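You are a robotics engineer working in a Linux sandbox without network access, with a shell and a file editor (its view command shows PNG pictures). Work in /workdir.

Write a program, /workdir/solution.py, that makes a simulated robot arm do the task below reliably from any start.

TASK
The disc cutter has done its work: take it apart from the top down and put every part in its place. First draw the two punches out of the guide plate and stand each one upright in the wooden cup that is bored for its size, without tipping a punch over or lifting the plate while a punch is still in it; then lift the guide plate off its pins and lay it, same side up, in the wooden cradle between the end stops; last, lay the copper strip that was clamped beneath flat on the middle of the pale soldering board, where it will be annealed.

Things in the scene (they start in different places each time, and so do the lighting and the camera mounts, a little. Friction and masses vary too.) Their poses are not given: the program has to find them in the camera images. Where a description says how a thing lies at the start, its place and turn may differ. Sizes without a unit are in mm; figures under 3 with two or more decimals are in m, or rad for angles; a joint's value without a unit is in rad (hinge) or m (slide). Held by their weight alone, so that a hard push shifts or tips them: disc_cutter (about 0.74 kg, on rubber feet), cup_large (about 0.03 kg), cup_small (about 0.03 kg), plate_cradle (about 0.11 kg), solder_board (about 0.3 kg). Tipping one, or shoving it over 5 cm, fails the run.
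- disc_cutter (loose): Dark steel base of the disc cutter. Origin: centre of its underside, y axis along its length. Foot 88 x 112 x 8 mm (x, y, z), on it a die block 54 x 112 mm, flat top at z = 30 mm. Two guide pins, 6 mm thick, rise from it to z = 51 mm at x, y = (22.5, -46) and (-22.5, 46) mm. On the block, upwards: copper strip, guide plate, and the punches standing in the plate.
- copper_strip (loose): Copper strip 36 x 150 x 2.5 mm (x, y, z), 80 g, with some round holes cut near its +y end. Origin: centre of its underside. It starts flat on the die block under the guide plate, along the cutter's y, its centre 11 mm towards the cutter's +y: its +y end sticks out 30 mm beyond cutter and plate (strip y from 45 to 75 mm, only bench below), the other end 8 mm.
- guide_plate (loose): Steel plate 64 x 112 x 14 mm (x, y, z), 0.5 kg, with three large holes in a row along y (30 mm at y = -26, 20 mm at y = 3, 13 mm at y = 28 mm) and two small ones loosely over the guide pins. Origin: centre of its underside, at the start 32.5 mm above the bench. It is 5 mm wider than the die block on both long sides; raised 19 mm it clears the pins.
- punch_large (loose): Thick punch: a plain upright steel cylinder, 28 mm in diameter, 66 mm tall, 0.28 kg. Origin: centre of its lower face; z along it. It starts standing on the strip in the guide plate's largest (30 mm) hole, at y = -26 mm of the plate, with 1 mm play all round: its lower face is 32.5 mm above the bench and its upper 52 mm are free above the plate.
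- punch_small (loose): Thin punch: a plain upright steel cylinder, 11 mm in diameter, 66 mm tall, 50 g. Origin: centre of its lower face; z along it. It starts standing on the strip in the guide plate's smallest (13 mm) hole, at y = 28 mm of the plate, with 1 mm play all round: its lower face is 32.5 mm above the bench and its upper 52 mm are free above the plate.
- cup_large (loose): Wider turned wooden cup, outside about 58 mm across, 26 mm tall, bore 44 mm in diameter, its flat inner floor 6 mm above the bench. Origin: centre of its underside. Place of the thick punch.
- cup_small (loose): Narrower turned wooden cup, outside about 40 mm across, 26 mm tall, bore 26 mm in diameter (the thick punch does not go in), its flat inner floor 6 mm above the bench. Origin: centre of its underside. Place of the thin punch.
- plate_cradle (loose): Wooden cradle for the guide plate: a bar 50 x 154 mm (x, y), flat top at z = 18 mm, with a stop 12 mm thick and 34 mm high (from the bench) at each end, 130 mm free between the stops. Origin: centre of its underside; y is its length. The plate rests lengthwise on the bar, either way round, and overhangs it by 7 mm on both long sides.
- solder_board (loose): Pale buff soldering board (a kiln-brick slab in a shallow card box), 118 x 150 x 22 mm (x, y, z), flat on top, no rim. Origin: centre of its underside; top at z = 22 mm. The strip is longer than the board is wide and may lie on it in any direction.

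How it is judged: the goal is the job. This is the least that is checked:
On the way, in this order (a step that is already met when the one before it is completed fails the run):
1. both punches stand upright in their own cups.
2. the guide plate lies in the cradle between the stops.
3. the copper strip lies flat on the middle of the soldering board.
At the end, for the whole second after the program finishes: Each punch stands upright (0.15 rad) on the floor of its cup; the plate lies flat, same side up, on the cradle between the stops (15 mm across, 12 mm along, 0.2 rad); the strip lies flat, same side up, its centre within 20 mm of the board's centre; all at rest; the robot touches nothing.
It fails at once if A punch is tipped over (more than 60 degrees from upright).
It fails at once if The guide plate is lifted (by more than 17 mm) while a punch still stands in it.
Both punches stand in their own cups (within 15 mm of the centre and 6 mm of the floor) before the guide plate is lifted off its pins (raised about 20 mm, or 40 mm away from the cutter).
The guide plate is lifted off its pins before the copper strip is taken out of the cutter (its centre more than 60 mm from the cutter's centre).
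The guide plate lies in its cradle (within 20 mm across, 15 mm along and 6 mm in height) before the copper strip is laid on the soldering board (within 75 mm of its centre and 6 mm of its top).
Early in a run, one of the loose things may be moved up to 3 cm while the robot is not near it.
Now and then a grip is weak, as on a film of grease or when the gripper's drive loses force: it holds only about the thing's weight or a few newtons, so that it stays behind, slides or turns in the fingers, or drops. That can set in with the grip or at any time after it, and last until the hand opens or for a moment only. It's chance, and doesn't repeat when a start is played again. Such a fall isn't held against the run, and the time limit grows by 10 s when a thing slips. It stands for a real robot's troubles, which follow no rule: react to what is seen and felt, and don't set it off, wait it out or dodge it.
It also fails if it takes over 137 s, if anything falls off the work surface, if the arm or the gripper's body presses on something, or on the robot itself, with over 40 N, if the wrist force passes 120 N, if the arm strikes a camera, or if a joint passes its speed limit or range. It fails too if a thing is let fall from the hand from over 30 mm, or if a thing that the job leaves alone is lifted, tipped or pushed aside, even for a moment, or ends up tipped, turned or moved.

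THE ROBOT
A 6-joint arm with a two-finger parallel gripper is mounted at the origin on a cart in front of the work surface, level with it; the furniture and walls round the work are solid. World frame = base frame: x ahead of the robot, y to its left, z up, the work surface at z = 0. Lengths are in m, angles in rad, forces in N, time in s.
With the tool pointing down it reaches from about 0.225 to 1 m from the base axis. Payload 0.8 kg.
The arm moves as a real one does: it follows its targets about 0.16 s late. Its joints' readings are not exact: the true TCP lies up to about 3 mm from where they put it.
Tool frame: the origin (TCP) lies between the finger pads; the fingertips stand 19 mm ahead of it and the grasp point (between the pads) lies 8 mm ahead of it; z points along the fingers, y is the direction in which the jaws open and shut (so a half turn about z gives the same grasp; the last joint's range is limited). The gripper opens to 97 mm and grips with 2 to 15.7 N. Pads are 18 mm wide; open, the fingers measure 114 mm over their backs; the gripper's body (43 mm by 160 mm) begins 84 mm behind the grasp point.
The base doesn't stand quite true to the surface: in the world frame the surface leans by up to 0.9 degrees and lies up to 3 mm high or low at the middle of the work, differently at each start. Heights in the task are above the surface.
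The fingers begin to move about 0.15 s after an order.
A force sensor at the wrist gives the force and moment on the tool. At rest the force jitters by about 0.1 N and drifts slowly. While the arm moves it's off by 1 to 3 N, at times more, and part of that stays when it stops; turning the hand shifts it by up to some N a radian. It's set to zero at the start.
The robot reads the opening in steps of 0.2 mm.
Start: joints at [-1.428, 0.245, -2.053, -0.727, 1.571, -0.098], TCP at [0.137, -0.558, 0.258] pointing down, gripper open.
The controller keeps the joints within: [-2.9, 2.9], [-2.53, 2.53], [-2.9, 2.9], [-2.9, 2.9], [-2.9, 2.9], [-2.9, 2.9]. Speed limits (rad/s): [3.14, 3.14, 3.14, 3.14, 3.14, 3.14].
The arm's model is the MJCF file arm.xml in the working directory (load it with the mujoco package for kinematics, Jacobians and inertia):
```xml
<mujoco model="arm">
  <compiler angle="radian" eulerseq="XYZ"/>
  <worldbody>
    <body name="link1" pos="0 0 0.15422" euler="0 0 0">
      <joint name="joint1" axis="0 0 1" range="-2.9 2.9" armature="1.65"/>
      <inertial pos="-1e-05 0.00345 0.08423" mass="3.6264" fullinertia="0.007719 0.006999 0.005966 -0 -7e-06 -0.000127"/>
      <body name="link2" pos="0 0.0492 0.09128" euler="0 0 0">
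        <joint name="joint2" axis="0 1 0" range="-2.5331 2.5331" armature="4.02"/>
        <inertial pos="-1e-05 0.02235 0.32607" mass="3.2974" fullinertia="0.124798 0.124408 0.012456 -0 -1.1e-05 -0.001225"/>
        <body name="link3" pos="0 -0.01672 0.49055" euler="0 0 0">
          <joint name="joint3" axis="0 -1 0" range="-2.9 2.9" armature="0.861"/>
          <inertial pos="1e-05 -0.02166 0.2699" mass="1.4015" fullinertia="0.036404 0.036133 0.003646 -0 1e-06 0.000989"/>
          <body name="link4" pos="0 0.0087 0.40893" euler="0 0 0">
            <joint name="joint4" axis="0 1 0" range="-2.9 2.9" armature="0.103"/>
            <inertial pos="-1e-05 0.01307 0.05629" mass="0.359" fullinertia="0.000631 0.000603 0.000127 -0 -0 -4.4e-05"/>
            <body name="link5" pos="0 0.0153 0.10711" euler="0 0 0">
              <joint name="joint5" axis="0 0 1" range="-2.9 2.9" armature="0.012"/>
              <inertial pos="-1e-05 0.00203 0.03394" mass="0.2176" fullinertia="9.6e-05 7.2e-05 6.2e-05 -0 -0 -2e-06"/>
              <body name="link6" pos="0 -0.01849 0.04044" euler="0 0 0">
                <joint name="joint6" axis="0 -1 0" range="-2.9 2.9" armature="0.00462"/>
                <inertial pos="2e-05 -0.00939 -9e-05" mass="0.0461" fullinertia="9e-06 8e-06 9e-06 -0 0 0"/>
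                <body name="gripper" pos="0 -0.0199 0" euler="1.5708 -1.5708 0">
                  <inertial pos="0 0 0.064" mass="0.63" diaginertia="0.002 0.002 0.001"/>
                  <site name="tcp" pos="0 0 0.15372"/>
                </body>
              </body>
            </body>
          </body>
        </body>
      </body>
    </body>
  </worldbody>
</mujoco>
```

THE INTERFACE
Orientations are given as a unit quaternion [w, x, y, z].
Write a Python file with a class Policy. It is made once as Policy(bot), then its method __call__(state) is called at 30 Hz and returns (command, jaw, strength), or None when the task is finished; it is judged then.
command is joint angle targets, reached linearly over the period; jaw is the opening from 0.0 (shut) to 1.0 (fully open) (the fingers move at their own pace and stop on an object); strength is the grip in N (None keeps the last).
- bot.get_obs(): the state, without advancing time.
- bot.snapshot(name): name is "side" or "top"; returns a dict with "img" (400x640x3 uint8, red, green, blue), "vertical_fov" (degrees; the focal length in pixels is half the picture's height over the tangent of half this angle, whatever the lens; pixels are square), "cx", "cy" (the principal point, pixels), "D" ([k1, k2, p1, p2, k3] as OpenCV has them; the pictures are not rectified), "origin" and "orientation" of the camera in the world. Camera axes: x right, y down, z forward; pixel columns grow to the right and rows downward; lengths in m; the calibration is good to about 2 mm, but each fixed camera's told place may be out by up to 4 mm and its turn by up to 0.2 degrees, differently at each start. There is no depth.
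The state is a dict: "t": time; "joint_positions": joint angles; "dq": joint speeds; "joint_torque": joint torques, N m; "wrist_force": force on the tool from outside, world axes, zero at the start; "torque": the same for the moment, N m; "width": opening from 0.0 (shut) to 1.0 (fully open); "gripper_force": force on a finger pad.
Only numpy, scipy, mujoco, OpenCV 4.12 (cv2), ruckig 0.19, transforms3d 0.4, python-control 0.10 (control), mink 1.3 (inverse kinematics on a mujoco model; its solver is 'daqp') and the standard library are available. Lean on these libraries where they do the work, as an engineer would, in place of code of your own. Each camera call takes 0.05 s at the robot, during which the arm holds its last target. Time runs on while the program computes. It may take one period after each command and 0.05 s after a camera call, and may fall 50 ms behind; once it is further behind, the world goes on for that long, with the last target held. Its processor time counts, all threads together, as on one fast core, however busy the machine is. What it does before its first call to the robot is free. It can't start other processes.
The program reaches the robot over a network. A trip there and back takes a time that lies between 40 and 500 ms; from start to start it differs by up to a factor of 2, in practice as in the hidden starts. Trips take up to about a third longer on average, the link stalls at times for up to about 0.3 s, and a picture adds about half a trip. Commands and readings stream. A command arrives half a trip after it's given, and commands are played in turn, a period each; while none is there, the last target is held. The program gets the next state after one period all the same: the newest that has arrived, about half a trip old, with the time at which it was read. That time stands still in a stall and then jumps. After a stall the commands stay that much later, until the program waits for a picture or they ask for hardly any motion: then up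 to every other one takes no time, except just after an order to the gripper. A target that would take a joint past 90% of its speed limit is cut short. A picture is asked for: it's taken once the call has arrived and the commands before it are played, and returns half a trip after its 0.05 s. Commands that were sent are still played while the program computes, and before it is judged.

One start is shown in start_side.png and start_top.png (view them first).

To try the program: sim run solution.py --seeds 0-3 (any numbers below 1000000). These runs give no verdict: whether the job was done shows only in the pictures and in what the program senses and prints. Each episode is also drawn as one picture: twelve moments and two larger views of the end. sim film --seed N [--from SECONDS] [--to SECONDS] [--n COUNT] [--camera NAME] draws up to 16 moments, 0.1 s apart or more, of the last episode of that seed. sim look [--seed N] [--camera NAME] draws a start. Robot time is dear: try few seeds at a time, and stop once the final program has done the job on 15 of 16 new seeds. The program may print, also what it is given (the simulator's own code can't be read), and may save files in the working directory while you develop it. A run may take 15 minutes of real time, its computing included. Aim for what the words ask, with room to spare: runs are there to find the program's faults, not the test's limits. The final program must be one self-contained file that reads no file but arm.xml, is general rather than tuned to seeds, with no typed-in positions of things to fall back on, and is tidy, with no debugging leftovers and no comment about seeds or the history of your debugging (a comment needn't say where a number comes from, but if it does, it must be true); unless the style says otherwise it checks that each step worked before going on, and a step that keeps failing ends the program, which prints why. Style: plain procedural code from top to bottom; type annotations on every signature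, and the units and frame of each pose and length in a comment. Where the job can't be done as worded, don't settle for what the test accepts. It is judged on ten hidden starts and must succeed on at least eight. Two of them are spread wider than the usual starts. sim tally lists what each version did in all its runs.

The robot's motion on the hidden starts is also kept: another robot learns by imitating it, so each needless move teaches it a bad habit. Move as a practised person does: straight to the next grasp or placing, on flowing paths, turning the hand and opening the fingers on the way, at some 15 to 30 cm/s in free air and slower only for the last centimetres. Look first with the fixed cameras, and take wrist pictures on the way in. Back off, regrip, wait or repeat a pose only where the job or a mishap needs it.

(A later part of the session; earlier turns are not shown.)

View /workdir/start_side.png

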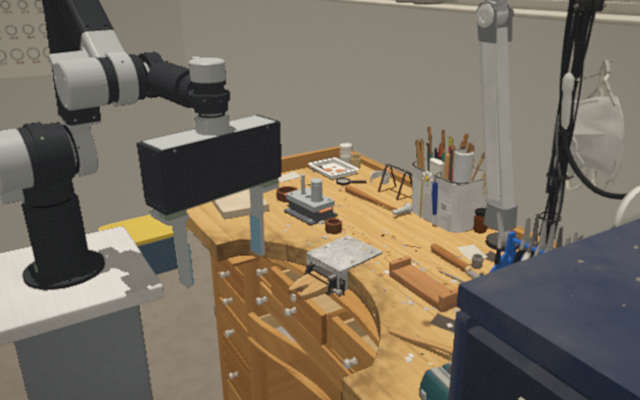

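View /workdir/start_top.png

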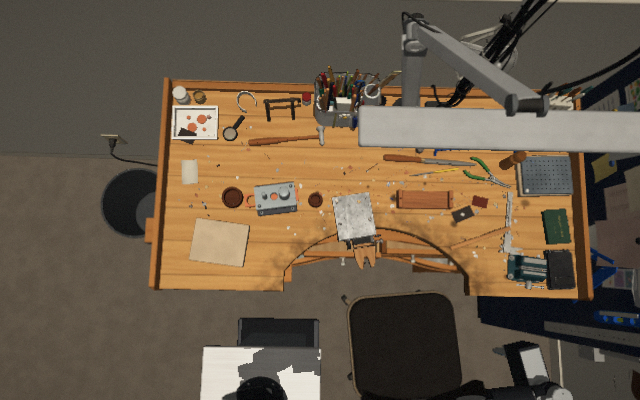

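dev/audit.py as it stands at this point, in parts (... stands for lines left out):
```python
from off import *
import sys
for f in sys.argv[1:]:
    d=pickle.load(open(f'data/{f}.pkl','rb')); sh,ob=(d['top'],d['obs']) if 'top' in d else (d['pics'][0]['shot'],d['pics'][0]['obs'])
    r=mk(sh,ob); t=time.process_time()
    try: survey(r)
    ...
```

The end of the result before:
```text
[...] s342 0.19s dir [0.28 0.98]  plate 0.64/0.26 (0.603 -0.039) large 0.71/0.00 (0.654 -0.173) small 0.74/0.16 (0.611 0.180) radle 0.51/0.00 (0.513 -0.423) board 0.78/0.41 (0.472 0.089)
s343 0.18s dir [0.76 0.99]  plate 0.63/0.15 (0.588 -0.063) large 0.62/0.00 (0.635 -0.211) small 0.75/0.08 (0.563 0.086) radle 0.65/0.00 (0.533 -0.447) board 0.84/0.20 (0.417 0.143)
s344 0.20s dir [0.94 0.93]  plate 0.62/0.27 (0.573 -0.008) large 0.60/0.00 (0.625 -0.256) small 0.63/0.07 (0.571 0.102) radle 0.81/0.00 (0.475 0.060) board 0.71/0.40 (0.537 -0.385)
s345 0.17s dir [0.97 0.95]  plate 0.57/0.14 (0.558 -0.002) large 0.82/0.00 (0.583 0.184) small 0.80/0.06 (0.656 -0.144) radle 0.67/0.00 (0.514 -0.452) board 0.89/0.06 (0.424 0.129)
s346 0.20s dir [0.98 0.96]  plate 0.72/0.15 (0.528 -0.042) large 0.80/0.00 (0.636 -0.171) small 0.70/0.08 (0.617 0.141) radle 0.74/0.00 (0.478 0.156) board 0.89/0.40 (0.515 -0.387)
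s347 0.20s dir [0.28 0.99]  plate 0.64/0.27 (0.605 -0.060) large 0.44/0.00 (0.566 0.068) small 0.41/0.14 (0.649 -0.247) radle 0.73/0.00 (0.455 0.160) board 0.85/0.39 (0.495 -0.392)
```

```bash
cd /workdir/dev; cat >> off.py <<'E'
def first(f):
    d=pickle.load(open(f'data/{f}.pkl','rb')); return (d['top'],d['obs']) if 'top' in d else (d['pics'][0]['shot'],d['pics'][0]['obs'])
E
OMP_NUM_THREADS=1 python - <<'E'
from off import *
rows=[]
for f in 's304 s329 s334 s341 h209 s306 s316 h205 s324 s317'.split():
    sh,ob=first(f); r=mk(sh,ob); snap(r); v=r.view; sl=np.s_[135:265,170:480]
    im=sh['img'][sl]; L=np.log(im.astype(np.float32)+4); L-=np.median(L.reshape(-1,3),0)
    cm=lambda a,lo,hi: cv2.applyColorMap(np.clip((a-lo)/(hi-lo)*255,0,255).astype(np.uint8),cv2.COLORMAP_TURBO)
    a=np.hstack([im[...,::-1],cm(L[...,0]-L[...,1],-.2,.3),cm(L[...,2]-L[...,0],-.3,.9),cm(L[...,1],-1.6,.4)]); a=cv2.resize(a,None,fx=1.5,fy=1.5,interpolation=cv2.INTER_CUBIC); cv2.putText(a,f,(5,20),0,.6,(255,0,0),2); rows.append(a)
    print(f,np.median(im.reshape(-1,3),0),np.percentile(sh['img'].reshape(-1,3),.3,axis=0))
cv2.imwrite('dev/T.png',np.vstack(rows))
E
```

View /workdir/dev/T.png

```text
s304 [196. 146.  86.] [14. 15. 16.]
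s329 [202. 152.  88.] [14. 15. 18.]
s334 [217. 174. 106.] [11. 12. 13.]
s341 [207. 155.  90.] [15. 16. 16.]
h209 [189. 141.  83.] [ 5.  8. 12.]
s306 [213. 160.  92.] [ 7.  9. 11.]
s316 [207. 160.  96.] [ 6.  9. 11.]
h205 [168. 128.  74.] [ 8.  9. 10.]
s324 [232. 213. 124.] [4. 5. 6.]
s317 [230. 192. 109.] [ 8. 10. 11.]
```

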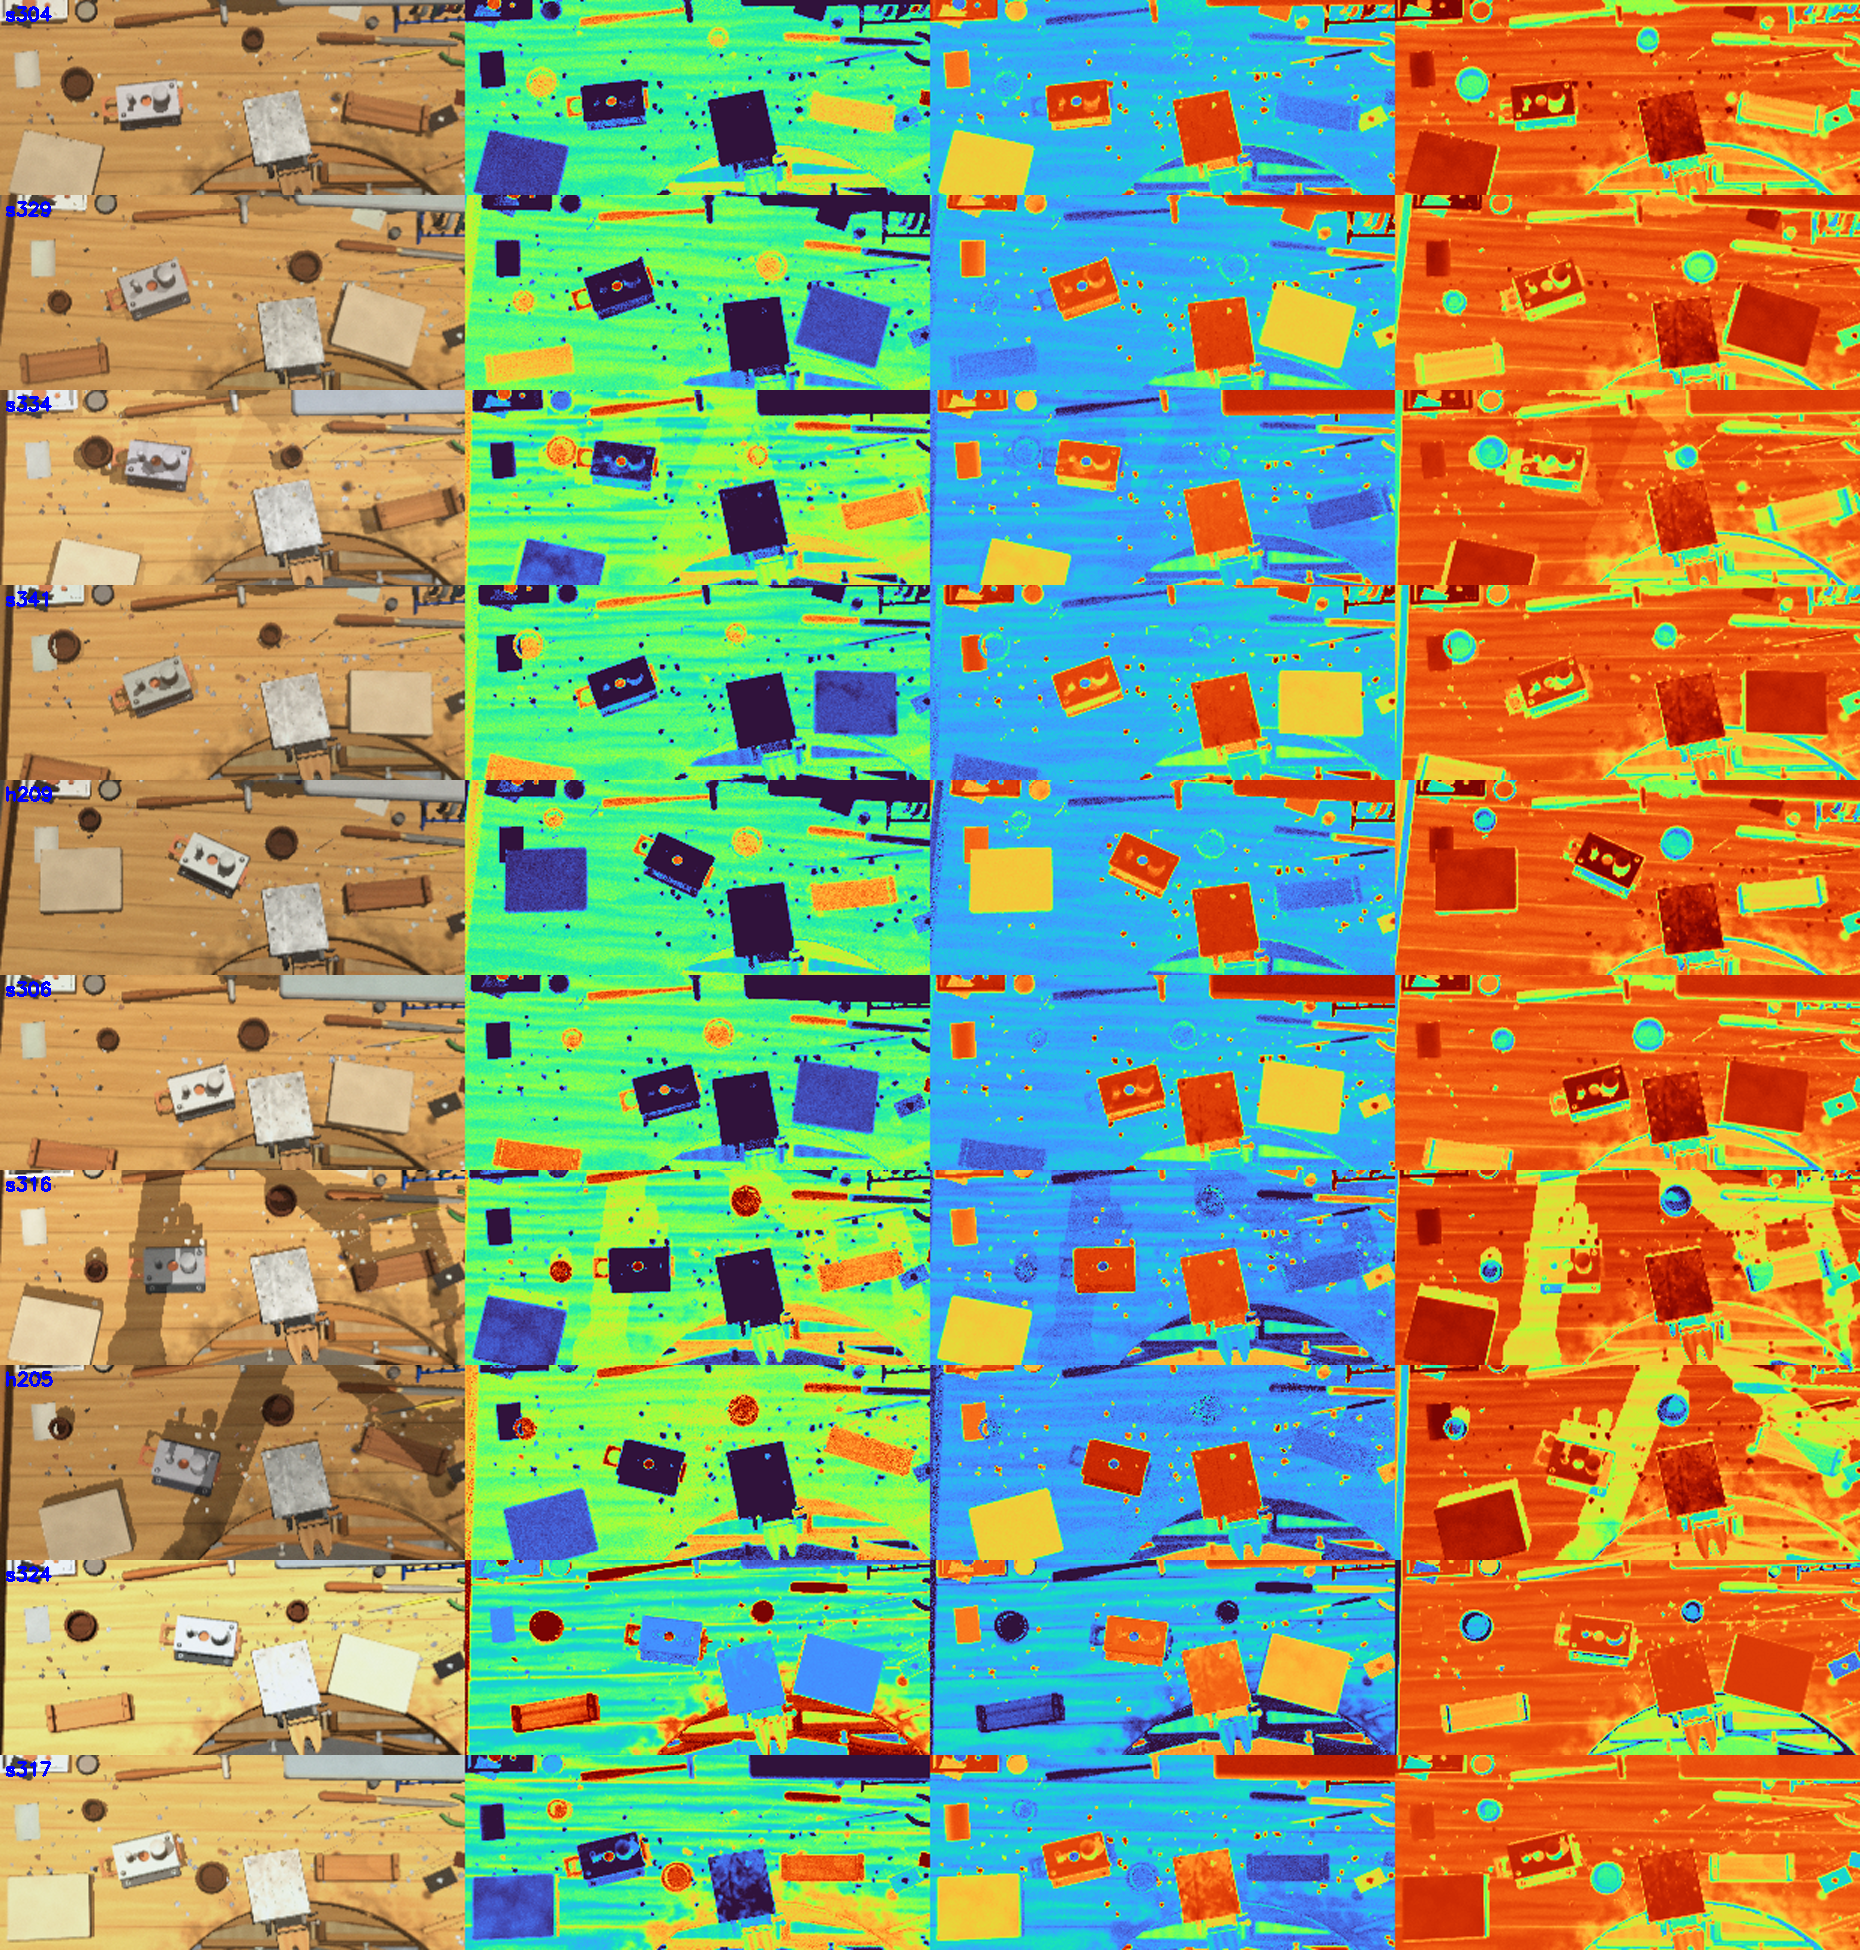

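```bash
cd /workdir; cp solution.py dev/v1.py; python - <<'E'
s=open('solution.py').read()
def rep(a,b):
    global s
    assert s.count(a)==1,a
    s=s.replace(a,b)
def between(a,b,new):
    global s
    i=s.index(a); j=s.index(b,i); s=s[:i]+new+s[j:]
rep("    colour: str  # key of View.colours\n","    colours: list[str]  # keys of View.colours; the later ones serve in haze, glare or shadow\n")
between("SHAPES = {","PARTS = {",'''SHAPES = {
    "cutter": Shape(["steel"], [box(0.088, 0.112, 0, 0.008), box(0.064, 0.112, 0.008, 0.0465)]),
    "cutter_top": Shape(["lit_steel"], [box(0.064, 0.112, 0.0445, 0.0465)]),  # the plate on its pins
    "plate": Shape(["new_steel"], [box(0.064, 0.112, 0, 0.014)]),  # the plate anywhere else
    "strip": Shape(["copper"], [box(0.036, 0.150, 0, 0.0025)]),
    "cup_large": Shape(["dark_red", "dark_warm"], [cylinder(0.058, 0, 0.026)], True),
    "cup_small": Shape(["dark_red", "dark_warm"], [cylinder(0.040, 0, 0.026)], True),
    "cradle": Shape(["red", "reddish"], [box(0.05, 0.154, 0, 0.018), box(0.05, 0.012, 0, 0.034, 0.071),
                                         box(0.05, 0.012, 0, 0.034, -0.071)]),
    "board": Shape(["buff", "steel"], [box(0.118, 0.150, 0.020, 0.022)]),
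    "hand": Shape(["lit_steel", "pale_steel"], [box(0.0405, 0.147, HAND_TOP - 0.0001, HAND_TOP)]),
}
''')
between('''        "red": ramp(''','''    return view''','''        "red": ramp(red, 0.35 * red_wood, red_wood),
        "reddish": ramp(red, 0.04, 0.16),
        "dark_red": ramp(red, 0.03, 0.15) * ramp(g, -0.2, -0.6),
        "dark_warm": ramp(red, -0.14, -0.05) * ramp(g, -0.45, -0.8),
        "buff": ramp(blue, 0.12, 0.38) * ramp(g, -0.5, -0.1),
        "steel": ramp(blue, 0.15, 0.45),
        "lit_steel": ramp(blue, 0.15, 0.6) * ramp(g, -0.6, 0.0),
        "pale_steel": ramp(blue, 0.15, 0.6) * ramp(g, -1.1, -0.6),
    }
''')
between('''    step = np.zeros(4)''','''def candidates''','''    best, best_fit = guess, 0.0
    for colour in shape.colours:
        step = np.zeros(4)  # shift in x and y (m), turn (rad), swelling of the outline (pixels)
        for blur in (1.5, 0.6):  # pixels
            image = cv2.GaussianBlur(view.colours[colour], (0, 0), blur)
            across = np.array([-1.5, -0.5, 0.5, 1.5]) * max(1, blur)
            wanted = 0.5 - 0.5 * np.tanh(across / (1.25 * np.hypot(blur, 0.5)))
            result = least_squares(misfit, step + 1e-4, x_scale=[0.003, 0.003, 0.05, 1], loss="cauchy",
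                                   f_scale=0.2, max_nfev=12, ftol=1e-3, args=(image, across, wanted))
            step = result.x
        fit = float(np.mean(np.abs(result.fun[:-4].reshape(-1, 4)).max(1) < 0.35))
        if fit > best_fit and abs(step[3]) < 1.5:
            best, best_fit = posed(step), fit
        if best_fit > 0.9:
            break
    return best, best_fit


''')
rep("    colour = view.colours[shape.colour] - 0.5\n","    colour = sum(view.colours[key] for key in shape.colours) / len(shape.colours) - 0.5\n")
between("def cutter_from_plate","def rod_contrast",'''def turn_cutter(view: View, cutter: Array) -> Array:
    """A cutter's pose with its +y end where the strip sticks out and the empty hole reaches further."""
    hole = np.array([[x, 0.009, 0.0395] for x in (-0.003, 0, 0.003)])  # m, cutter's frame
    tongue = np.array([[x, y, 0.0325] for x in (-0.015, 0.015) for y in np.linspace(0.07, 0.083, 5)])  # likewise
    poses = [cutter, cutter + [0, 0, 0, np.pi]]
    evidence = [sample(ramp(view.redness, 0, 0.1), project(view, to_world(pose, tongue))).mean()
                - sample(view.colours["steel"], project(view, to_world(pose, hole))).mean() for pose in poses]
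    return poses[int(np.argmax(evidence))]


def sharpen_cutter(view: View, cutter: Array) -> Array:
    """A cutter's pose from the bright top of its plate, if that is lit and in sight, else as given."""
    pose, fit = fit_outline(view, "cutter_top", cutter)
    sound = fit > 0.85 and in_sight(view, "cutter_top", pose) > 0.6 and np.hypot(*(pose - cutter)[:2]) < 0.005
    return pose if sound else cutter


''')
rep('''        found = {"plate": find(rig.view, "plate", PARTS["plate"].start[2])}
''','''        found = {"cutter": find(rig.view, "cutter", 0.0)}
''')
rep('cutter_from_plate(rig.view, rig.poses["plate"])','turn_cutter(rig.view, sharpen_cutter(rig.view, rig.poses["cutter"]))')
between('''    plate = follow(rig, "plate", rig.poses["plate"])''',"def look(",'''    last = rig.poses["cutter"]
    pose = follow(rig, "cutter", last)
    if pose is not None:
        place_cutter(rig, sharpen_cutter(rig.view, pose))
    return pose is not None


''')
rep('''    last = rig.poses["cutter"]
    pose = follow(rig, "cutter", last)''','''    pose = follow(rig, "cutter", rig.poses["cutter"])''')
rep("if fit > 0.7 and np.hypot(*(fresh - pose)[:2]) < 0.003:","if fit > 0.7 and np.hypot(*(fresh - pose)[:2]) < 0.004:")
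rep('''        pose = find_punch(rig, name, spot)
    else:
''','''        pose = find_punch(rig, name, spot)
    elif name == "plate" and plate_on_cutter(rig.view, rig.poses["cutter"]):
        pose, fit = find(rig.view, "cutter_top", 0.0, near=rig.poses["cutter"])
        pose = at_height(pose, start[2]) if fit > 0.7 else start
    else:
''')
rep('''def punch_on_bench''','''def plate_on_cutter(view: View, cutter: Array) -> bool:
    """Whether steel covers the middle of the strip, on either side of the plate's middle hole."""
    spots = np.array([[x, y, 0.04] for x in (-0.014, 0.014) for y in (0.014, 0.018, 0.022)])  # m, cutter's frame
    return bool(sample(view.colours["steel"], project(view, to_world(cutter, spots))).mean() > 0.6)


def punch_on_bench''')
rep('''"""Whether steel covers the middle of the strip, on either side of the plate's middle hole."""''','''"""Whether steel still covers the middle of the strip."""''')
open('solution.py','w').write(s)
E
cd dev; cat > audit.py <<'E'
from off import *
import sys,glob,solution as S,dataclasses
from multiprocessing import Pool
def one(f):
    r=mk(*first(f)); t=time.process_time()
    try: survey(r)
    except Failure as e: return f+str(e)
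    t=time.process_time()-t; v=r.view; o=''
    for n in ['cutter']+HOMES:
        C=[(sc*fit_outline(v,n,g)[1]**2,np.hypot(*(g-r.poses[n])[:2])<.02) for sc,g in candidates(v,n,0,BENCH,np.zeros(1) if n[:3]=='cup' else np.radians(np.arange(-90,90,9))) if n!='cup_small' or np.hypot(*(g-r.poses['cup_large'])[:2])>.04]
        a,b=max(a for a,b in C if b),max([a for a,b in C if not b]+[0]); sh=SHAPES[n]; X=[]
        for c in sh.colours:
            SHAPES[n]=dataclasses.replace(sh,colours=[c]); X.append(fit_outline(v,n,r.poses[n]))
        SHAPES[n]=sh
        if n=='cutter': X.append(fit_outline(v,'cutter_top',r.poses[n]))
        o+=' %s%s %.2f/%.2f [%.2f %.2f d%.1f]'%('!!' if a<.35 or a<1.6*b else '',n[-5:],a,b,X[0][1],X[1][1],1e3*np.hypot(*(X[0][0]-X[1][0])[:2]))
    return '%s %.2fs (%.2f %.2f %.2f) sm(%.2f %.2f)'%(f,t,*r.poses['cutter'][[0,1,3]],*r.poses['cup_small'][:2])+o
fs=sys.argv[1:] or [os.path.basename(p)[:-4] for p in sorted(glob.glob('data/[sh]*.pkl'))]
with Pool(4) as p: print('\n'.join(p.map(one,fs)))
E
OMP_NUM_THREADS=1 python audit.py; OMP_NUM_THREADS=1 python hov.py | cut -c1-120
```

```text
h103 0.29s (0.63 -0.10 0.29) sm(0.57 0.05) utter 0.84/0.38 [0.99 1.00 d0.8] large 0.87/0.00 [0.98 0.98 d0.5] small 0.76/0.09 [0.96 1.00 d0.4] radle 0.73/0.12 [0.96 0.87 d0.6] board 0.86/0.30 [0.98 0.98 d1.2]
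h106 0.21s (0.53 -0.04 -0.04) sm(0.68 -0.24) utter 0.75/0.36 [0.92 0.90 d1.3] large 0.73/0.00 [0.98 0.98 d1.7] small 0.66/0.06 [1.00 0.83 d1.1] radle 0.62/0.00 [0.91 0.91 d0.1] board 0.89/0.15 [0.99 0.98 d1.6]
h107 0.20s (0.59 0.03 0.19) sm(0.64 -0.22) utter 0.80/0.33 [0.98 0.98 d0.1] large 0.72/0.00 [0.95 1.00 d0.2] small 0.74/0.07 [0.96 1.00 d0.5] radle 0.65/0.00 [0.88 0.80 d0.4] board 0.90/0.13 [0.98 0.98 d1.3]
h200 0.19s (0.50 -0.07 -0.26) sm(0.63 -0.27) utter 0.76/0.32 [0.94 0.98 d0.3] large 0.86/0.00 [1.00 1.00 d0.8] small 0.81/0.08 [1.00 0.96 d0.8] radle 0.78/0.00 [0.96 0.97 d0.2] board 0.87/0.17 [0.98 0.98 d0.9]
h201 0.19s (0.65 -0.11 0.07) sm(0.55 0.20) utter 0.62/0.33 [0.96 1.00 d0.9] large 0.81/0.00 [0.98 0.98 d0.9] small 0.83/0.11 [1.00 0.93 d0.5] radle 0.83/0.00 [0.97 0.98 d0.3] board 0.85/0.15 [0.98 0.98 d0.8]
h202 0.24s (0.57 -0.06 0.15) sm(0.55 0.11) utter 0.78/0.29 [0.94 1.00 d1.1] large 0.80/0.00 [0.98 0.95 d2.4] small 0.78/0.09 [1.00 0.89 d0.7] radle 0.79/0.00 [0.97 0.97 d0.0] board 0.87/0.33 [0.98 0.98 d1.6]
h203 0.19s (0.57 -0.00 -0.20) sm(0.59 0.24) utter 0.76/0.34 [0.95 0.85 d1.5] large 0.80/0.00 [1.00 0.95 d1.3] small 0.67/0.09 [0.97 0.97 d1.1] radle 0.69/0.00 [0.91 0.92 d0.2] board 0.85/0.09 [0.98 0.97 d1.3]
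h204 0.21s (0.60 -0.01 -0.23) sm(0.63 -0.21) utter 0.69/0.28 [0.91 0.93 d1.4] large 0.82/0.00 [1.00 0.98 d1.0] small 0.83/0.06 [1.00 1.00 d0.3] radle 0.83/0.00 [0.98 0.98 d0.0] board 0.88/0.14 [0.99 1.00 d0.7]
h205 0.24s (0.54 -0.04 -0.24) sm(0.61 0.19) utter 0.81/0.31 [0.99 0.65 d1.7] large 0.75/0.00 [0.98 1.00 d1.4] small 0.62/0.12 [0.93 0.85 d1.3] radle 0.65/0.00 [0.91 0.93 d0.2] board 0.88/0.17 [0.99 0.99 d1.3]
h206 0.22s (0.59 -0.03 -0.14) sm(0.61 -0.14) utter 0.67/0.32 [0.92 0.94 d0.5] large 0.65/0.00 [0.98 0.66 d2.7] small 0.60/0.13 [1.00 0.82 d3.8] radle 0.56/0.00 [0.85 0.79 d0.4] board 0.84/0.15 [0.98 0.96 d0.2]
h207 0.22s (0.62 -0.02 0.07) sm(0.67 -0.20) utter 0.87/0.30 [0.99 0.96 d0.3] large 0.69/0.00 [0.95 0.76 d1.1] small 0.68/0.12 [0.96 0.71 d1.0] radle 0.73/0.00 [0.92 0.93 d0.0] board 0.74/0.15 [0.92 0.91 d2.3]
h208 0.24s (0.61 0.03 0.04) sm(0.62 -0.11) utter 0.77/0.35 [0.95 1.00 d0.7] large 0.84/0.00 [0.98 0.98 d1.1] small 0.79/0.08 [1.00 1.00 d1.1] radle 0.79/0.00 [0.96 0.98 d0.2] board 0.86/0.32 [0.97 0.97 d1.0]
h209 0.24s (0.61 -0.09 -0.39) sm(0.68 0.14) utter 0.71/0.29 [0.95 1.00 d0.8] large 0.60/0.00 [0.50 1.00 d5.3] small 0.55/0.07 [0.00 0.96 d0.0] radle 0.53/0.00 [0.79 0.80 d0.3] board 0.62/0.17 [0.87 0.88 d1.4]
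h210 0.19s (0.62 -0.01 0.10) sm(0.61 -0.17) utter 0.75/0.33 [0.93 1.00 d0.5] large 0.83/0.00 [0.80 1.00 d1.3] small 0.81/0.13 [1.00 1.00 d0.7] radle 0.74/0.00 [0.92 0.93 d0.1] board 0.86/0.15 [0.97 0.98 d0.8]
s0 0.19s (0.62 -0.09 -0.39) sm(0.63 -0.24) utter 0.72/0.32 [0.94 0.98 d0.5] large 0.69/0.00 [0.93 0.82 d2.1] small 0.77/0.08 [1.00 0.88 d1.2] radle 0.71/0.00 [0.94 0.94 d0.1] board 0.93/0.13 [1.00 0.98 d1.1]
s1 0.19s (0.61 0.02 0.36) sm(0.64 0.24) utter 0.78/0.31 [0.93 0.99 d0.8] large 0.75/0.00 [0.95 0.95 d2.7] small 0.55/0.08 [0.94 0.88 d1.0] radle 0.87/0.00 [0.98 0.98 d0.1] board 0.78/0.15 [0.93 0.95 d1.7]
s10 0.24s (0.56 -0.07 -0.29) sm(0.65 -0.24) utter 0.76/0.40 [0.95 0.96 d0.9] large 0.82/0.00 [1.00 1.00 d1.1] small 0.72/0.10 [0.88 0.96 d1.6] radle 0.66/0.00 [0.90 0.87 d0.2] board 0.90/0.27 [1.00 1.00 d0.8]
s11 0.21s (0.54 -0.09 -0.38) sm(0.54 0.10) utter 0.76/0.30 [0.95 0.90 d0.2] large 0.62/0.00 [0.89 0.89 d2.9] small 0.60/0.08 [0.97 0.91 d3.2] radle 0.67/0.00 [0.94 0.94 d0.1] board 0.85/0.21 [0.98 0.99 d1.0]
s12 0.20s (0.61 0.02 -0.26) sm(0.62 -0.21) utter 0.76/0.34 [0.95 1.00 d1.2] large 0.76/0.00 [0.95 1.00 d0.8] small 0.81/0.07 [1.00 1.00 d1.0] radle 0.78/0.00 [0.94 0.97 d0.4] board 0.87/0.17 [0.98 0.98 d1.0]
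s13 0.23s (0.58 -0.01 -0.19) sm(0.65 -0.27) utter 0.75/0.33 [0.94 1.00 d1.2] large 0.63/0.00 [0.93 0.95 d1.5] small 0.65/0.07 [0.89 1.00 d2.8] radle 0.72/0.00 [0.96 0.89 d0.1] board 0.81/0.31 [0.98 0.95 d1.2]
s14 0.20s (0.62 -0.14 0.29) sm(0.64 -0.26) utter 0.70/0.34 [0.91 0.96 d0.9] large 0.83/0.00 [1.00 1.00 d0.5] small 0.79/0.08 [1.00 0.88 d1.8] radle 0.78/0.00 [0.95 0.95 d0.0] board 0.85/0.15 [0.98 0.93 d1.5]
s15 0.27s (0.56 0.03 -0.36) sm(0.65 -0.21) utter 0.65/0.31 [0.90 1.00 d2.2] large 0.71/0.00 [0.91 0.93 d0.9] small 0.70/0.08 [0.81 0.96 d0.7] radle 0.77/0.16 [0.94 0.95 d0.3] board 0.81/0.14 [0.95 0.95 d0.5]
s2 0.20s (0.58 -0.02 -0.33) sm(0.68 -0.20) utter 0.81/0.36 [0.98 0.92 d1.1] large 0.60/0.00 [0.95 0.70 d2.1] small 0.83/0.13 [0.96 0.79 d0.6] radle 0.75/0.00 [0.98 0.98 d0.0] board 0.79/0.14 [0.96 0.96 d0.9]
s3 0.22s (0.58 -0.06 0.07) sm(0.64 0.23) utter 0.83/0.37 [0.99 1.00 d0.4] large 0.81/0.00 [0.98 0.98 d0.8] small 0.58/0.06 [0.96 0.88 d0.7] radle 0.73/0.00 [0.95 0.94 d0.2] board 0.86/0.29 [0.97 0.98 d1.0]
s300 0.21s (0.46 -0.01 0.25) sm(0.66 0.19) utter 0.76/0.34 [0.94 0.98 d0.6] large 0.67/0.00 [0.91 1.00 d2.7] small 0.52/0.06 [0.00 1.00 d0.0] radle 0.48/0.00 [0.79 0.79 d2.1] board 0.91/0.15 [1.00 1.00 d0.4]
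s301 0.20s (0.63 -0.16 0.35) sm(0.62 -0.32) utter 0.84/0.40 [0.98 0.89 d1.5] large 0.78/0.00 [1.00 0.84 d3.1] small 0.74/0.13 [1.00 0.96 d2.2] radle 0.41/0.00 [0.75 0.77 d0.1] board 0.88/0.36 [0.98 0.98 d1.9]
s302 0.23s (0.64 0.00 0.04) sm(0.59 -0.14) utter 0.81/0.33 [0.99 1.00 d1.0] large 0.77/0.00 [0.95 1.00 d0.2] small 0.77/0.11 [1.00 0.91 d0.8] radle 0.73/0.00 [0.82 0.93 d1.0] board 0.83/0.31 [0.96 0.96 d0.3]
s303 0.21s (0.62 -0.10 -0.19) sm(0.61 0.10) utter 0.81/0.34 [0.98 1.00 d0.6] large 0.70/0.00 [0.91 1.00 d0.7] small 0.78/0.11 [1.00 1.00 d0.9] radle 0.80/0.00 [0.98 0.92 d0.2] board 0.80/0.13 [0.97 0.98 d0.9]
s304 0.24s (0.56 -0.00 0.10) sm(0.68 -0.20) utter 0.71/0.38 [0.91 0.96 d0.6] large 0.57/0.00 [0.00 0.98 d0.1] small 0.51/0.10 [0.38 1.00 d5.4] radle 0.53/0.00 [0.86 0.54 d0.1] board 0.90/0.17 [1.00 1.00 d1.3]
s305 0.21s (0.63 -0.09 0.04) sm(0.66 -0.26) utter 0.83/0.32 [0.96 1.00 d0.6] large 0.82/0.00 [0.98 0.93 d0.6] small 0.80/0.08 [1.00 1.00 d0.6] radle 0.58/0.00 [0.86 0.87 d1.0] board 0.91/0.16 [1.00 0.99 d1.0]
s306 0.24s (0.54 -0.10 0.28) sm(0.64 0.08) utter 0.70/0.24 [0.90 1.00 d1.1] large 0.66/0.00 [0.62 1.00 d4.4] small 0.58/0.09 [0.79 0.96 d3.8] radle 0.81/0.00 [0.98 0.95 d0.5] board 0.62/0.29 [0.86 0.86 d1.4]
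s307 0.24s (0.56 -0.04 0.30) sm(0.63 -0.35) utter 0.59/0.32 [0.85 0.93 d0.4] large 0.70/0.00 [0.64 0.98 d0.5] small 0.62/0.09 [0.96 0.96 d2.4] radle 0.52/0.00 [0.84 0.76 d1.1] board 0.87/0.20 [0.88 1.00 d0.6]
s308 0.21s (0.56 -0.02 0.00) sm(0.65 -0.17) utter 0.84/0.27 [0.99 0.99 d0.3] large 0.76/0.00 [0.77 0.95 d0.1] small 0.82/0.08 [0.92 0.96 d0.6] radle 0.74/0.00 [0.94 0.87 d0.5] board 0.77/0.13 [0.91 0.91 d1.0]
s309 0.22s (0.65 -0.12 0.09) sm(0.68 -0.24) utter 0.65/0.34 [0.97 1.00 d0.7] large 0.90/0.00 [1.00 1.00 d0.6] small 0.67/0.10 [0.92 0.96 d0.9] radle 0.73/0.00 [0.91 0.88 d0.3] board 0.87/0.32 [0.98 0.98 d0.7]
s310 0.20s (0.58 0.05 0.15) sm(0.64 0.17) utter 0.69/0.30 [0.89 0.95 d0.4] large 0.75/0.00 [0.98 0.82 d1.9] small 0.70/0.07 [0.97 0.81 d1.2] radle 0.83/0.00 [0.98 0.98 d0.1] board 0.82/0.14 [0.96 0.91 d1.8]
s311 0.22s (0.58 -0.07 0.16) sm(0.57 0.19) !!utter 0.55/0.37 [0.79 0.98 d0.4] large 0.61/0.00 [0.90 1.00 d3.4] small 0.63/0.05 [0.96 1.00 d1.9] radle 0.71/0.00 [0.96 0.93 d0.3] board 0.83/0.29 [0.98 0.96 d1.5]
s312 0.21s (0.47 -0.01 -0.38) sm(0.54 0.15) utter 0.74/0.30 [0.93 0.94 d0.6] large 0.84/0.00 [1.00 1.00 d0.5] small 0.80/0.08 [1.00 0.97 d0.9] radle 0.77/0.00 [0.95 0.95 d0.0] board 0.77/0.13 [0.94 0.96 d1.1]
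s313 0.23s (0.56 -0.01 -0.08) sm(0.61 -0.13) utter 0.72/0.37 [0.95 0.95 d0.5] large 0.67/0.00 [0.86 0.93 d1.0] small 0.79/0.09 [1.00 0.95 d0.7] radle 0.58/0.00 [0.83 0.84 d0.1] board 0.83/0.15 [0.97 0.96 d1.5]
s314 0.21s (0.64 -0.08 0.06) sm(0.55 0.04) utter 0.70/0.27 [0.84 0.96 d0.7] large 0.73/0.00 [1.00 0.98 d1.9] small 0.75/0.10 [1.00 1.00 d1.5] radle 0.79/0.00 [0.95 0.95 d0.1] board 0.78/0.14 [0.94 0.93 d1.0]
s315 0.23s (0.55 -0.00 0.19) sm(0.68 0.23) utter 0.76/0.35 [0.94 0.99 d0.5] large 0.79/0.00 [0.98 0.95 d0.9] small 0.56/0.06 [0.85 0.89 d2.2] radle 0.75/0.00 [0.97 0.97 d0.1] board 0.75/0.28 [0.95 0.95 d1.0]
s316 0.24s (0.54 -0.04 0.01) sm(0.54 0.11) utter 0.76/0.39 [0.94 0.37 d2.6] large 0.81/0.00 [1.00 1.00 d1.1] small 0.79/0.12 [1.00 0.96 d0.9] radle 0.59/0.00 [0.85 0.90 d0.1] board 0.85/0.17 [0.98 0.98 d1.3]
s317 0.25s (0.56 -0.00 0.25) sm(0.65 0.10) utter 0.62/0.32 [0.86 0.94 d1.1] large 0.64/0.00 [0.93 1.00 d1.3] small 0.73/0.12 [0.71 0.88 d3.1] radle 0.69/0.00 [0.89 0.88 d0.2] board 0.80/0.33 [0.96 0.92 d0.5]
s318 0.23s (0.62 0.03 -0.32) sm(0.58 0.19) utter 0.68/0.30 [0.94 1.00 d1.7] large 0.71/0.00 [0.84 1.00 d3.5] small 0.58/0.11 [0.67 0.89 d0.6] radle 0.64/0.00 [0.83 0.84 d1.4] board 0.83/0.31 [0.97 0.98 d0.8]
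s319 0.19s (0.63 -0.06 -0.17) sm(0.66 0.15) utter 0.87/0.32 [0.99 1.00 d0.4] large 0.76/0.00 [0.95 1.00 d0.7] small 0.64/0.07 [0.92 0.96 d0.4] radle 0.76/0.00 [0.95 0.95 d0.1] board 0.89/0.18 [1.00 0.98 d1.3]
s320 0.23s (0.66 -0.14 0.11) sm(0.66 0.04) utter 0.79/0.27 [0.98 1.00 d0.5] large 0.86/0.00 [1.00 1.00 d0.0] small 0.89/0.07 [1.00 1.00 d0.3] radle 0.75/0.00 [0.98 0.81 d0.6] board 0.75/0.26 [0.95 0.93 d0.6]
s321 0.21s (0.62 0.04 0.18) sm(0.65 -0.17) utter 0.84/0.33 [0.98 1.00 d0.6] large 0.82/0.00 [0.98 0.91 d0.6] small 0.82/0.09 [1.00 0.96 d0.4] radle 0.73/0.00 [0.94 0.90 d0.5] board 0.87/0.15 [0.98 0.99 d0.9]
s322 0.21s (0.57 -0.01 -0.19) sm(0.62 -0.19) utter 0.75/0.38 [0.94 0.96 d0.5] large 0.79/0.00 [0.84 1.00 d1.4] small 0.58/0.08 [0.92 0.92 d1.5] !!radle 0.33/0.00 [0.67 0.59 d2.3] board 0.86/0.15 [0.98 0.96 d0.5]
s323 0.20s (0.61 -0.05 0.19) sm(0.61 -0.17) utter 0.60/0.32 [0.84 0.99 d0.2] large 0.67/0.00 [0.91 0.95 d1.5] small 0.75/0.13 [1.00 1.00 d2.4] radle 0.75/0.00 [0.94 0.93 d0.1] board 0.85/0.14 [0.98 0.98 d0.8]
s324 0.29s (0.59 -0.09 -0.16) sm(0.64 -0.27) utter 0.81/0.31 [0.96 1.00 d0.2] large 0.71/0.00 [0.93 0.98 d0.5] small 0.80/0.11 [0.92 1.00 d0.3] radle 0.39/0.14 [0.61 0.78 d0.6] board 0.79/0.30 [0.92 0.91 d0.4]
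s325 0.23s (0.51 -0.06 0.11) sm(0.68 -0.22) utter 0.67/0.31 [0.91 1.00 d0.7] large 0.45/0.00 [0.80 0.84 d4.7] small 0.53/0.09 [0.83 0.92 d4.9] radle 0.55/0.00 [0.80 0.83 d0.3] board 0.87/0.25 [0.98 0.97 d1.3]
s326 0.20s (0.57 0.03 0.34) sm(0.64 -0.17) utter 0.78/0.27 [0.95 1.00 d0.5] large 0.78/0.00 [0.93 1.00 d0.5] small 0.71/0.09 [0.96 0.88 d0.3] radle 0.84/0.00 [0.97 0.96 d0.2] board 0.83/0.16 [0.95 0.93 d1.2]
s327 0.20s (0.53 0.00 -0.28) sm(0.66 -0.20) utter 0.75/0.30 [0.94 0.98 d1.4] large 0.66/0.00 [0.89 0.98 d1.5] small 0.73/0.16 [1.00 1.00 d2.8] radle 0.76/0.00 [0.95 0.94 d0.1] board 0.76/0.17 [0.95 0.92 d1.7]
s328 0.24s (0.51 -0.01 0.14) sm(0.57 0.15) utter 0.77/0.29 [0.93 1.00 d0.7] large 0.78/0.00 [0.98 0.93 d0.2] small 0.80/0.08 [0.97 1.00 d0.5] radle 0.68/0.19 [0.93 0.92 d0.1] board 0.74/0.15 [0.94 0.93 d1.6]
s329 0.23s (0.58 0.01 0.39) sm(0.54 0.18) utter 0.72/0.26 [0.85 0.98 d0.7] large 0.46/0.00 [0.27 0.93 d5.2] small 0.60/0.06 [0.71 1.00 d3.2] radle 0.66/0.00 [0.98 0.41 d0.5] board 0.67/0.14 [0.91 0.91 d1.5]
s330 0.26s (0.49 0.01 -0.18) sm(0.61 0.17) utter 0.73/0.24 [0.94 0.98 d1.4] large 0.83/0.00 [0.82 1.00 d0.6] small 0.65/0.11 [0.90 0.90 d0.6] radle 0.67/0.00 [0.86 0.87 d0.3] board 0.69/0.26 [0.91 0.91 d1.0]
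s331 0.24s (0.52 -0.07 -0.16) sm(0.58 0.04) utter 0.81/0.33 [0.97 0.98 d0.5] large 0.76/0.00 [0.98 0.86 d2.0] small 0.75/0.09 [1.00 1.00 d2.8] radle 0.59/0.00 [0.83 0.83 d0.1] board 0.87/0.31 [0.98 0.98 d1.4]
s332 0.21s (0.64 -0.00 0.13) sm(0.67 -0.19) utter 0.73/0.34 [0.93 1.00 d1.0] large 0.72/0.00 [0.93 1.00 d2.6] small 0.52/0.07 [0.88 0.96 d3.3] radle 0.66/0.00 [0.94 0.94 d0.1] board 0.82/0.31 [0.95 0.95 d1.2]
s333 0.21s (0.61 0.05 0.24) sm(0.66 -0.19) utter 0.79/0.32 [0.98 0.95 d0.5] large 0.59/0.00 [0.89 0.89 d3.5] small 0.62/0.09 [0.96 0.92 d2.1] radle 0.73/0.00 [0.94 0.92 d0.1] board 0.87/0.13 [0.99 0.98 d0.6]
s334 0.28s (0.62 -0.00 -0.14) sm(0.63 -0.25) utter 0.82/0.33 [0.98 0.99 d0.5] large 0.65/0.00 [0.77 0.98 d3.2] small 0.50/0.00 [0.42 0.96 d4.0] radle 0.45/0.12 [0.80 0.74 d0.6] board 0.85/0.32 [0.98 0.98 d0.3]
s335 0.27s (0.52 -0.08 -0.10) sm(0.55 0.13) utter 0.71/0.33 [0.94 0.83 d1.1] large 0.73/0.00 [1.00 0.71 d2.3] small 0.69/0.09 [1.00 0.69 d2.4] radle 0.57/0.08 [0.96 0.54 d0.1] board 0.81/0.12 [0.97 0.95 d1.0]
s336 0.20s (0.60 -0.02 -0.36) sm(0.53 0.17) utter 0.66/0.30 [0.91 1.00 d1.0] large 0.71/0.00 [0.93 0.95 d0.6] small 0.75/0.09 [1.00 1.00 d0.6] radle 0.81/0.00 [0.98 0.99 d0.1] board 0.85/0.13 [0.98 0.96 d0.9]
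s337 0.18s (0.60 -0.04 0.34) sm(0.60 0.21) utter 0.74/0.34 [0.94 0.98 d0.4] large 0.57/0.00 [0.91 0.98 d3.3] small 0.59/0.09 [0.88 1.00 d1.7] radle 0.61/0.00 [0.91 0.89 d0.1] board 0.83/0.14 [0.97 0.96 d1.2]
s338 0.23s (0.57 0.05 0.08) sm(0.67 0.19) utter 0.79/0.38 [0.95 0.92 d0.7] large 0.63/0.00 [0.95 0.91 d1.9] small 0.63/0.07 [0.79 1.00 d3.2] radle 0.79/0.00 [0.98 0.94 d0.3] board 0.88/0.32 [0.98 1.00 d1.4]
s339 0.25s (0.60 -0.05 0.29) sm(0.63 -0.22) utter 0.76/0.40 [0.94 0.99 d0.6] large 0.79/0.00 [1.00 1.00 d1.2] small 0.76/0.08 [0.71 1.00 d2.2] radle 0.37/0.14 [0.75 0.62 d1.1] board 0.87/0.22 [0.98 0.97 d0.6]
s340 0.21s (0.47 0.03 0.13) sm(0.66 -0.17) utter 0.81/0.30 [0.96 0.94 d0.4] large 0.63/0.00 [0.91 0.98 d1.7] small 0.59/0.09 [1.00 1.00 d1.8] radle 0.61/0.00 [0.88 0.84 d0.2] board 0.82/0.14 [0.93 0.95 d0.8]
s341 0.21s (0.57 0.01 0.33) sm(0.66 -0.20) utter 0.78/0.32 [0.81 1.00 d0.5] large 0.57/0.00 [0.45 1.00 d5.2] small 0.59/0.06 [0.75 1.00 d5.4] radle 0.67/0.00 [0.89 0.80 d1.4] board 0.86/0.13 [0.98 0.95 d1.7]
s342 0.23s (0.60 -0.04 -0.30) sm(0.61 0.18) utter 0.78/0.31 [0.95 0.95 d0.7] large 0.67/0.00 [0.93 0.83 d0.9] small 0.74/0.16 [1.00 0.92 d2.5] radle 0.52/0.00 [0.79 0.78 d0.1] board 0.78/0.31 [0.95 0.95 d1.0]
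s343 0.25s (0.59 -0.06 -0.33) sm(0.56 0.09) utter 0.86/0.32 [0.99 0.90 d1.0] large 0.56/0.07 [0.89 0.70 d1.2] small 0.77/0.08 [1.00 1.00 d1.3] radle 0.64/0.00 [0.89 0.90 d0.1] board 0.84/0.13 [0.97 0.98 d1.3]
s344 0.22s (0.57 -0.01 -0.11) sm(0.57 0.10) utter 0.78/0.25 [0.97 0.93 d0.3] large 0.65/0.00 [0.93 0.91 d2.7] small 0.64/0.09 [0.96 1.00 d1.4] radle 0.78/0.00 [0.96 0.91 d0.1] board 0.70/0.30 [0.93 0.90 d1.1]
s345 0.20s (0.56 -0.00 -0.26) sm(0.66 -0.14) utter 0.79/0.32 [0.97 0.89 d0.7] large 0.85/0.00 [1.00 0.95 d1.1] small 0.82/0.07 [1.00 1.00 d0.4] radle 0.64/0.00 [0.89 0.92 d0.1] board 0.89/0.14 [0.98 0.98 d1.2]
s346 0.22s (0.53 -0.04 -0.31) sm(0.62 0.14) utter 0.80/0.36 [0.97 0.98 d0.5] large 0.81/0.00 [1.00 0.98 d1.7] small 0.73/0.11 [1.00 1.00 d1.0] radle 0.68/0.00 [0.94 0.94 d0.2] board 0.87/0.31 [0.98 0.97 d1.3]
s347 0.23s (0.60 -0.06 -0.25) sm(0.65 -0.25) utter 0.70/0.34 [0.93 0.94 d0.6] large 0.78/0.00 [0.76 0.98 d0.8] small 0.70/0.14 [0.75 0.88 d0.9] radle 0.73/0.00 [0.92 0.86 d0.1] board 0.83/0.29 [0.98 0.88 d0.9]
s4 0.30s (0.60 -0.01 -0.34) sm(0.61 0.15) utter 0.73/0.34 [0.92 0.98 d1.0] large 0.85/0.00 [0.98 1.00 d0.6] small 0.82/0.04 [1.00 1.00 d0.3] radle 0.73/0.13 [0.95 0.95 d0.7] board 0.82/0.31 [0.98 0.98 d0.5]
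s5 0.25s (0.62 -0.02 -0.18) sm(0.64 0.17) utter 0.81/0.34 [0.97 1.00 d1.0] large 0.76/0.00 [0.82 0.93 d0.1] small 0.80/0.10 [1.00 0.96 d0.2] radle 0.49/0.11 [0.80 0.49 d1.2] board 0.87/0.15 [0.98 0.98 d0.7]
s6 0.29s (0.51 -0.03 -0.10) sm(0.66 0.09) utter 0.76/0.34 [0.96 1.00 d1.0] large 0.63/0.00 [0.90 1.00 d1.9] small 0.71/0.07 [0.79 1.00 d0.8] radle 0.71/0.12 [0.85 0.89 d0.9] board 0.79/0.30 [0.97 0.93 d1.0]
s7 0.23s (0.58 -0.02 -0.21) sm(0.66 0.18) utter 0.85/0.30 [0.99 1.00 d0.9] large 0.80/0.00 [1.00 0.95 d0.8] small 0.76/0.11 [0.97 1.00 d0.6] radle 0.77/0.00 [0.95 0.99 d0.1] board 0.81/0.31 [0.96 0.95 d1.5]
s8 0.21s (0.61 0.06 0.23) sm(0.61 -0.18) utter 0.83/0.29 [1.00 1.00 d0.6] large 0.71/0.00 [0.91 0.91 d0.3] small 0.72/0.10 [0.95 1.00 d0.3] radle 0.78/0.00 [0.92 0.86 d1.0] board 0.80/0.14 [0.96 0.97 d0.4]
s9 0.20s (0.53 -0.04 0.22) sm(0.63 0.10) utter 0.64/0.33 [0.83 1.00 d1.5] large 0.79/0.00 [1.00 1.00 d0.3] small 0.77/0.12 [0.96 1.00 d0.8] radle 0.64/0.00 [0.89 0.81 d0.6] board 0.87/0.16 [0.97 0.98 d1.0]
h103 hand 0.93 [ 2.  -5.4  0.  -1.6] cutter vis 0.28 fit 1.00 [1.3 0.6] True True [0. 0. 0. 0.]
h106 hand 0.97 [ 3.2  3.8  0.  -6.8] cutter vis 0.27 fit 0.94 [2.3 0.4] True True [0. 0. 0. 0.]
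h107 hand 1.00 [ 0.3  4.7  0.  -3.4] cutter vis 0.30 fit 1.00 [1.  0.3] True True [0. 0. 0. 0.]
h200 hand 0.96 [ 3.5  4.1  0.  -6.1] cutter vis 0.28 fit 1.00 [1.4 0. ] True True [0. 0. 0. 0.]
h201 hand 1.00 [ 0.9  0.2  0.  -5.2] cutter vis 0.23 fit 0.97 [ 2.3 -0.1] True True [0. 0. 0. 0.]
h202 hand 0.99 [-0.9  2.4  0.  -5.4] cutter vis 0.28 fit 1.00 [ 2.  -0.6] True True [0. 0. 0. 0.]
h203 hand 0.99 [ 1.3 -3.   0.  -7.1] cutter vis 0.51 fit 0.95 [0.8 0.5] True True [0. 0. 0. 0.]
h204 hand 0.97 [-1.2  4.5  0.  -2.3] cutter vis 0.32 fit 1.00 [0.9 1.4] True True [0. 0. 0. 0.]
h205 hand 0.88 [ 3.1  2.1  0.  -4.7] cutter vis 0.31 fit 1.00 [ 0.6 -0.1] True True [0. 0. 0. 0.]
h206 hand 0.87 [ 2.3  3.1  0.  -8.1] cutter vis 0.36 fit 0.82 [2.4 0.6] True True [0. 0. 0. 0.]
h207 hand 0.88 [  3.2   2.1   0.  -13.7] cutter vis 0.24 fit 1.00 [0.8 0. ] True True [0. 0. 0. 0.]
h208 hand 1.00 [ 1.5  1.8  0.  -3.6] cutter vis 0.27 fit 1.00 [-0.6  1.9] True True [0. 0. 0. 0.]
h209 hand 0.99 [ 4.7  5.8  0.  -3.8] cutter vis 0.38 fit 0.95 [0.4 0.8] True True [0. 0. 0. 0.]
h210 hand 1.00 [ 3.   7.9  0.  -6.6] cutter vis 0.29 fit 0.87 [1.5 0.2] True True [0. 0. 0. 0.]
r0 hand 1.00 [-2.1  1.7  0.  -4.2] cutter vis 0.36 fit 0.93 [ 1.9 -0.1] True True [0. 0. 0. 0.]
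r1 hand 0.96 [ 3.5 -2.4  0.  -4.6] cutter vis 0.29 fit 0.97 [ 1.2 -0.2] True True [0. 0. 0. 0.]
r10 hand 0.99 [ 1.4  1.2  0.  -2. ] cutter vis 0.30 fit 0.97 [0.7 0.4] True True [0. 0. 0. 0.]
r11 hand 0.87 [  5.9   1.8   0.  -12.8] cutter vis 0.31 fit 1.00 [1.6 0.1] True True [0. 0. 0. 0.]
r2 hand 0.82 [-2.6  1.1  0.  -5.5] cutter vis 0.32 fit 0.97 [0.6 0.6] True True [0. 0. 0. 0.]
r3 hand 1.00 [ 0.8  3.8  0.  -6.9] cutter vis 0.31 fit 0.97 [ 2.6 -0.5] True True [0. 0. 0. 0.]
r4 hand 1.00 [ 5.1  1.4  0.  -2.9] cutter vis 0.31 fit 0.89 [1.1 0.5] True True [0. 0. 0. 0.]
r5 hand 1.00 [ 2.5  2.6  0.  -3. ] cutter vis 0.35 fit 0.97 [-0.2  1.3] True True [0. 0. 0. 0.]
r6 hand 1.00 [ 0.8  2.6  0.  -6.8] cutter vis 0.26 fit 0.97 [0.3 0.3] True True [0. 0. 0. 0.]
r7 hand 0.99 [ 0.8  1.8  0.  -6.2] cutter vis 0.51 fit 1.00 [0.7 1.1] True True [0. 0. 0. 0.]
r8 hand 1.00 [ 1.8  3.6  0.  -1.1] cutter vis 0.24 fit 1.00 [0.7 1. ] True True [0. 0. 0. 0.]
r9 hand 0.99 [-4.5 -0.1  0.  -4.3] cutter vis 0.37 fit 0.90 [ 0.9 -0.7] True True [0. 0. 0. 0.]
```

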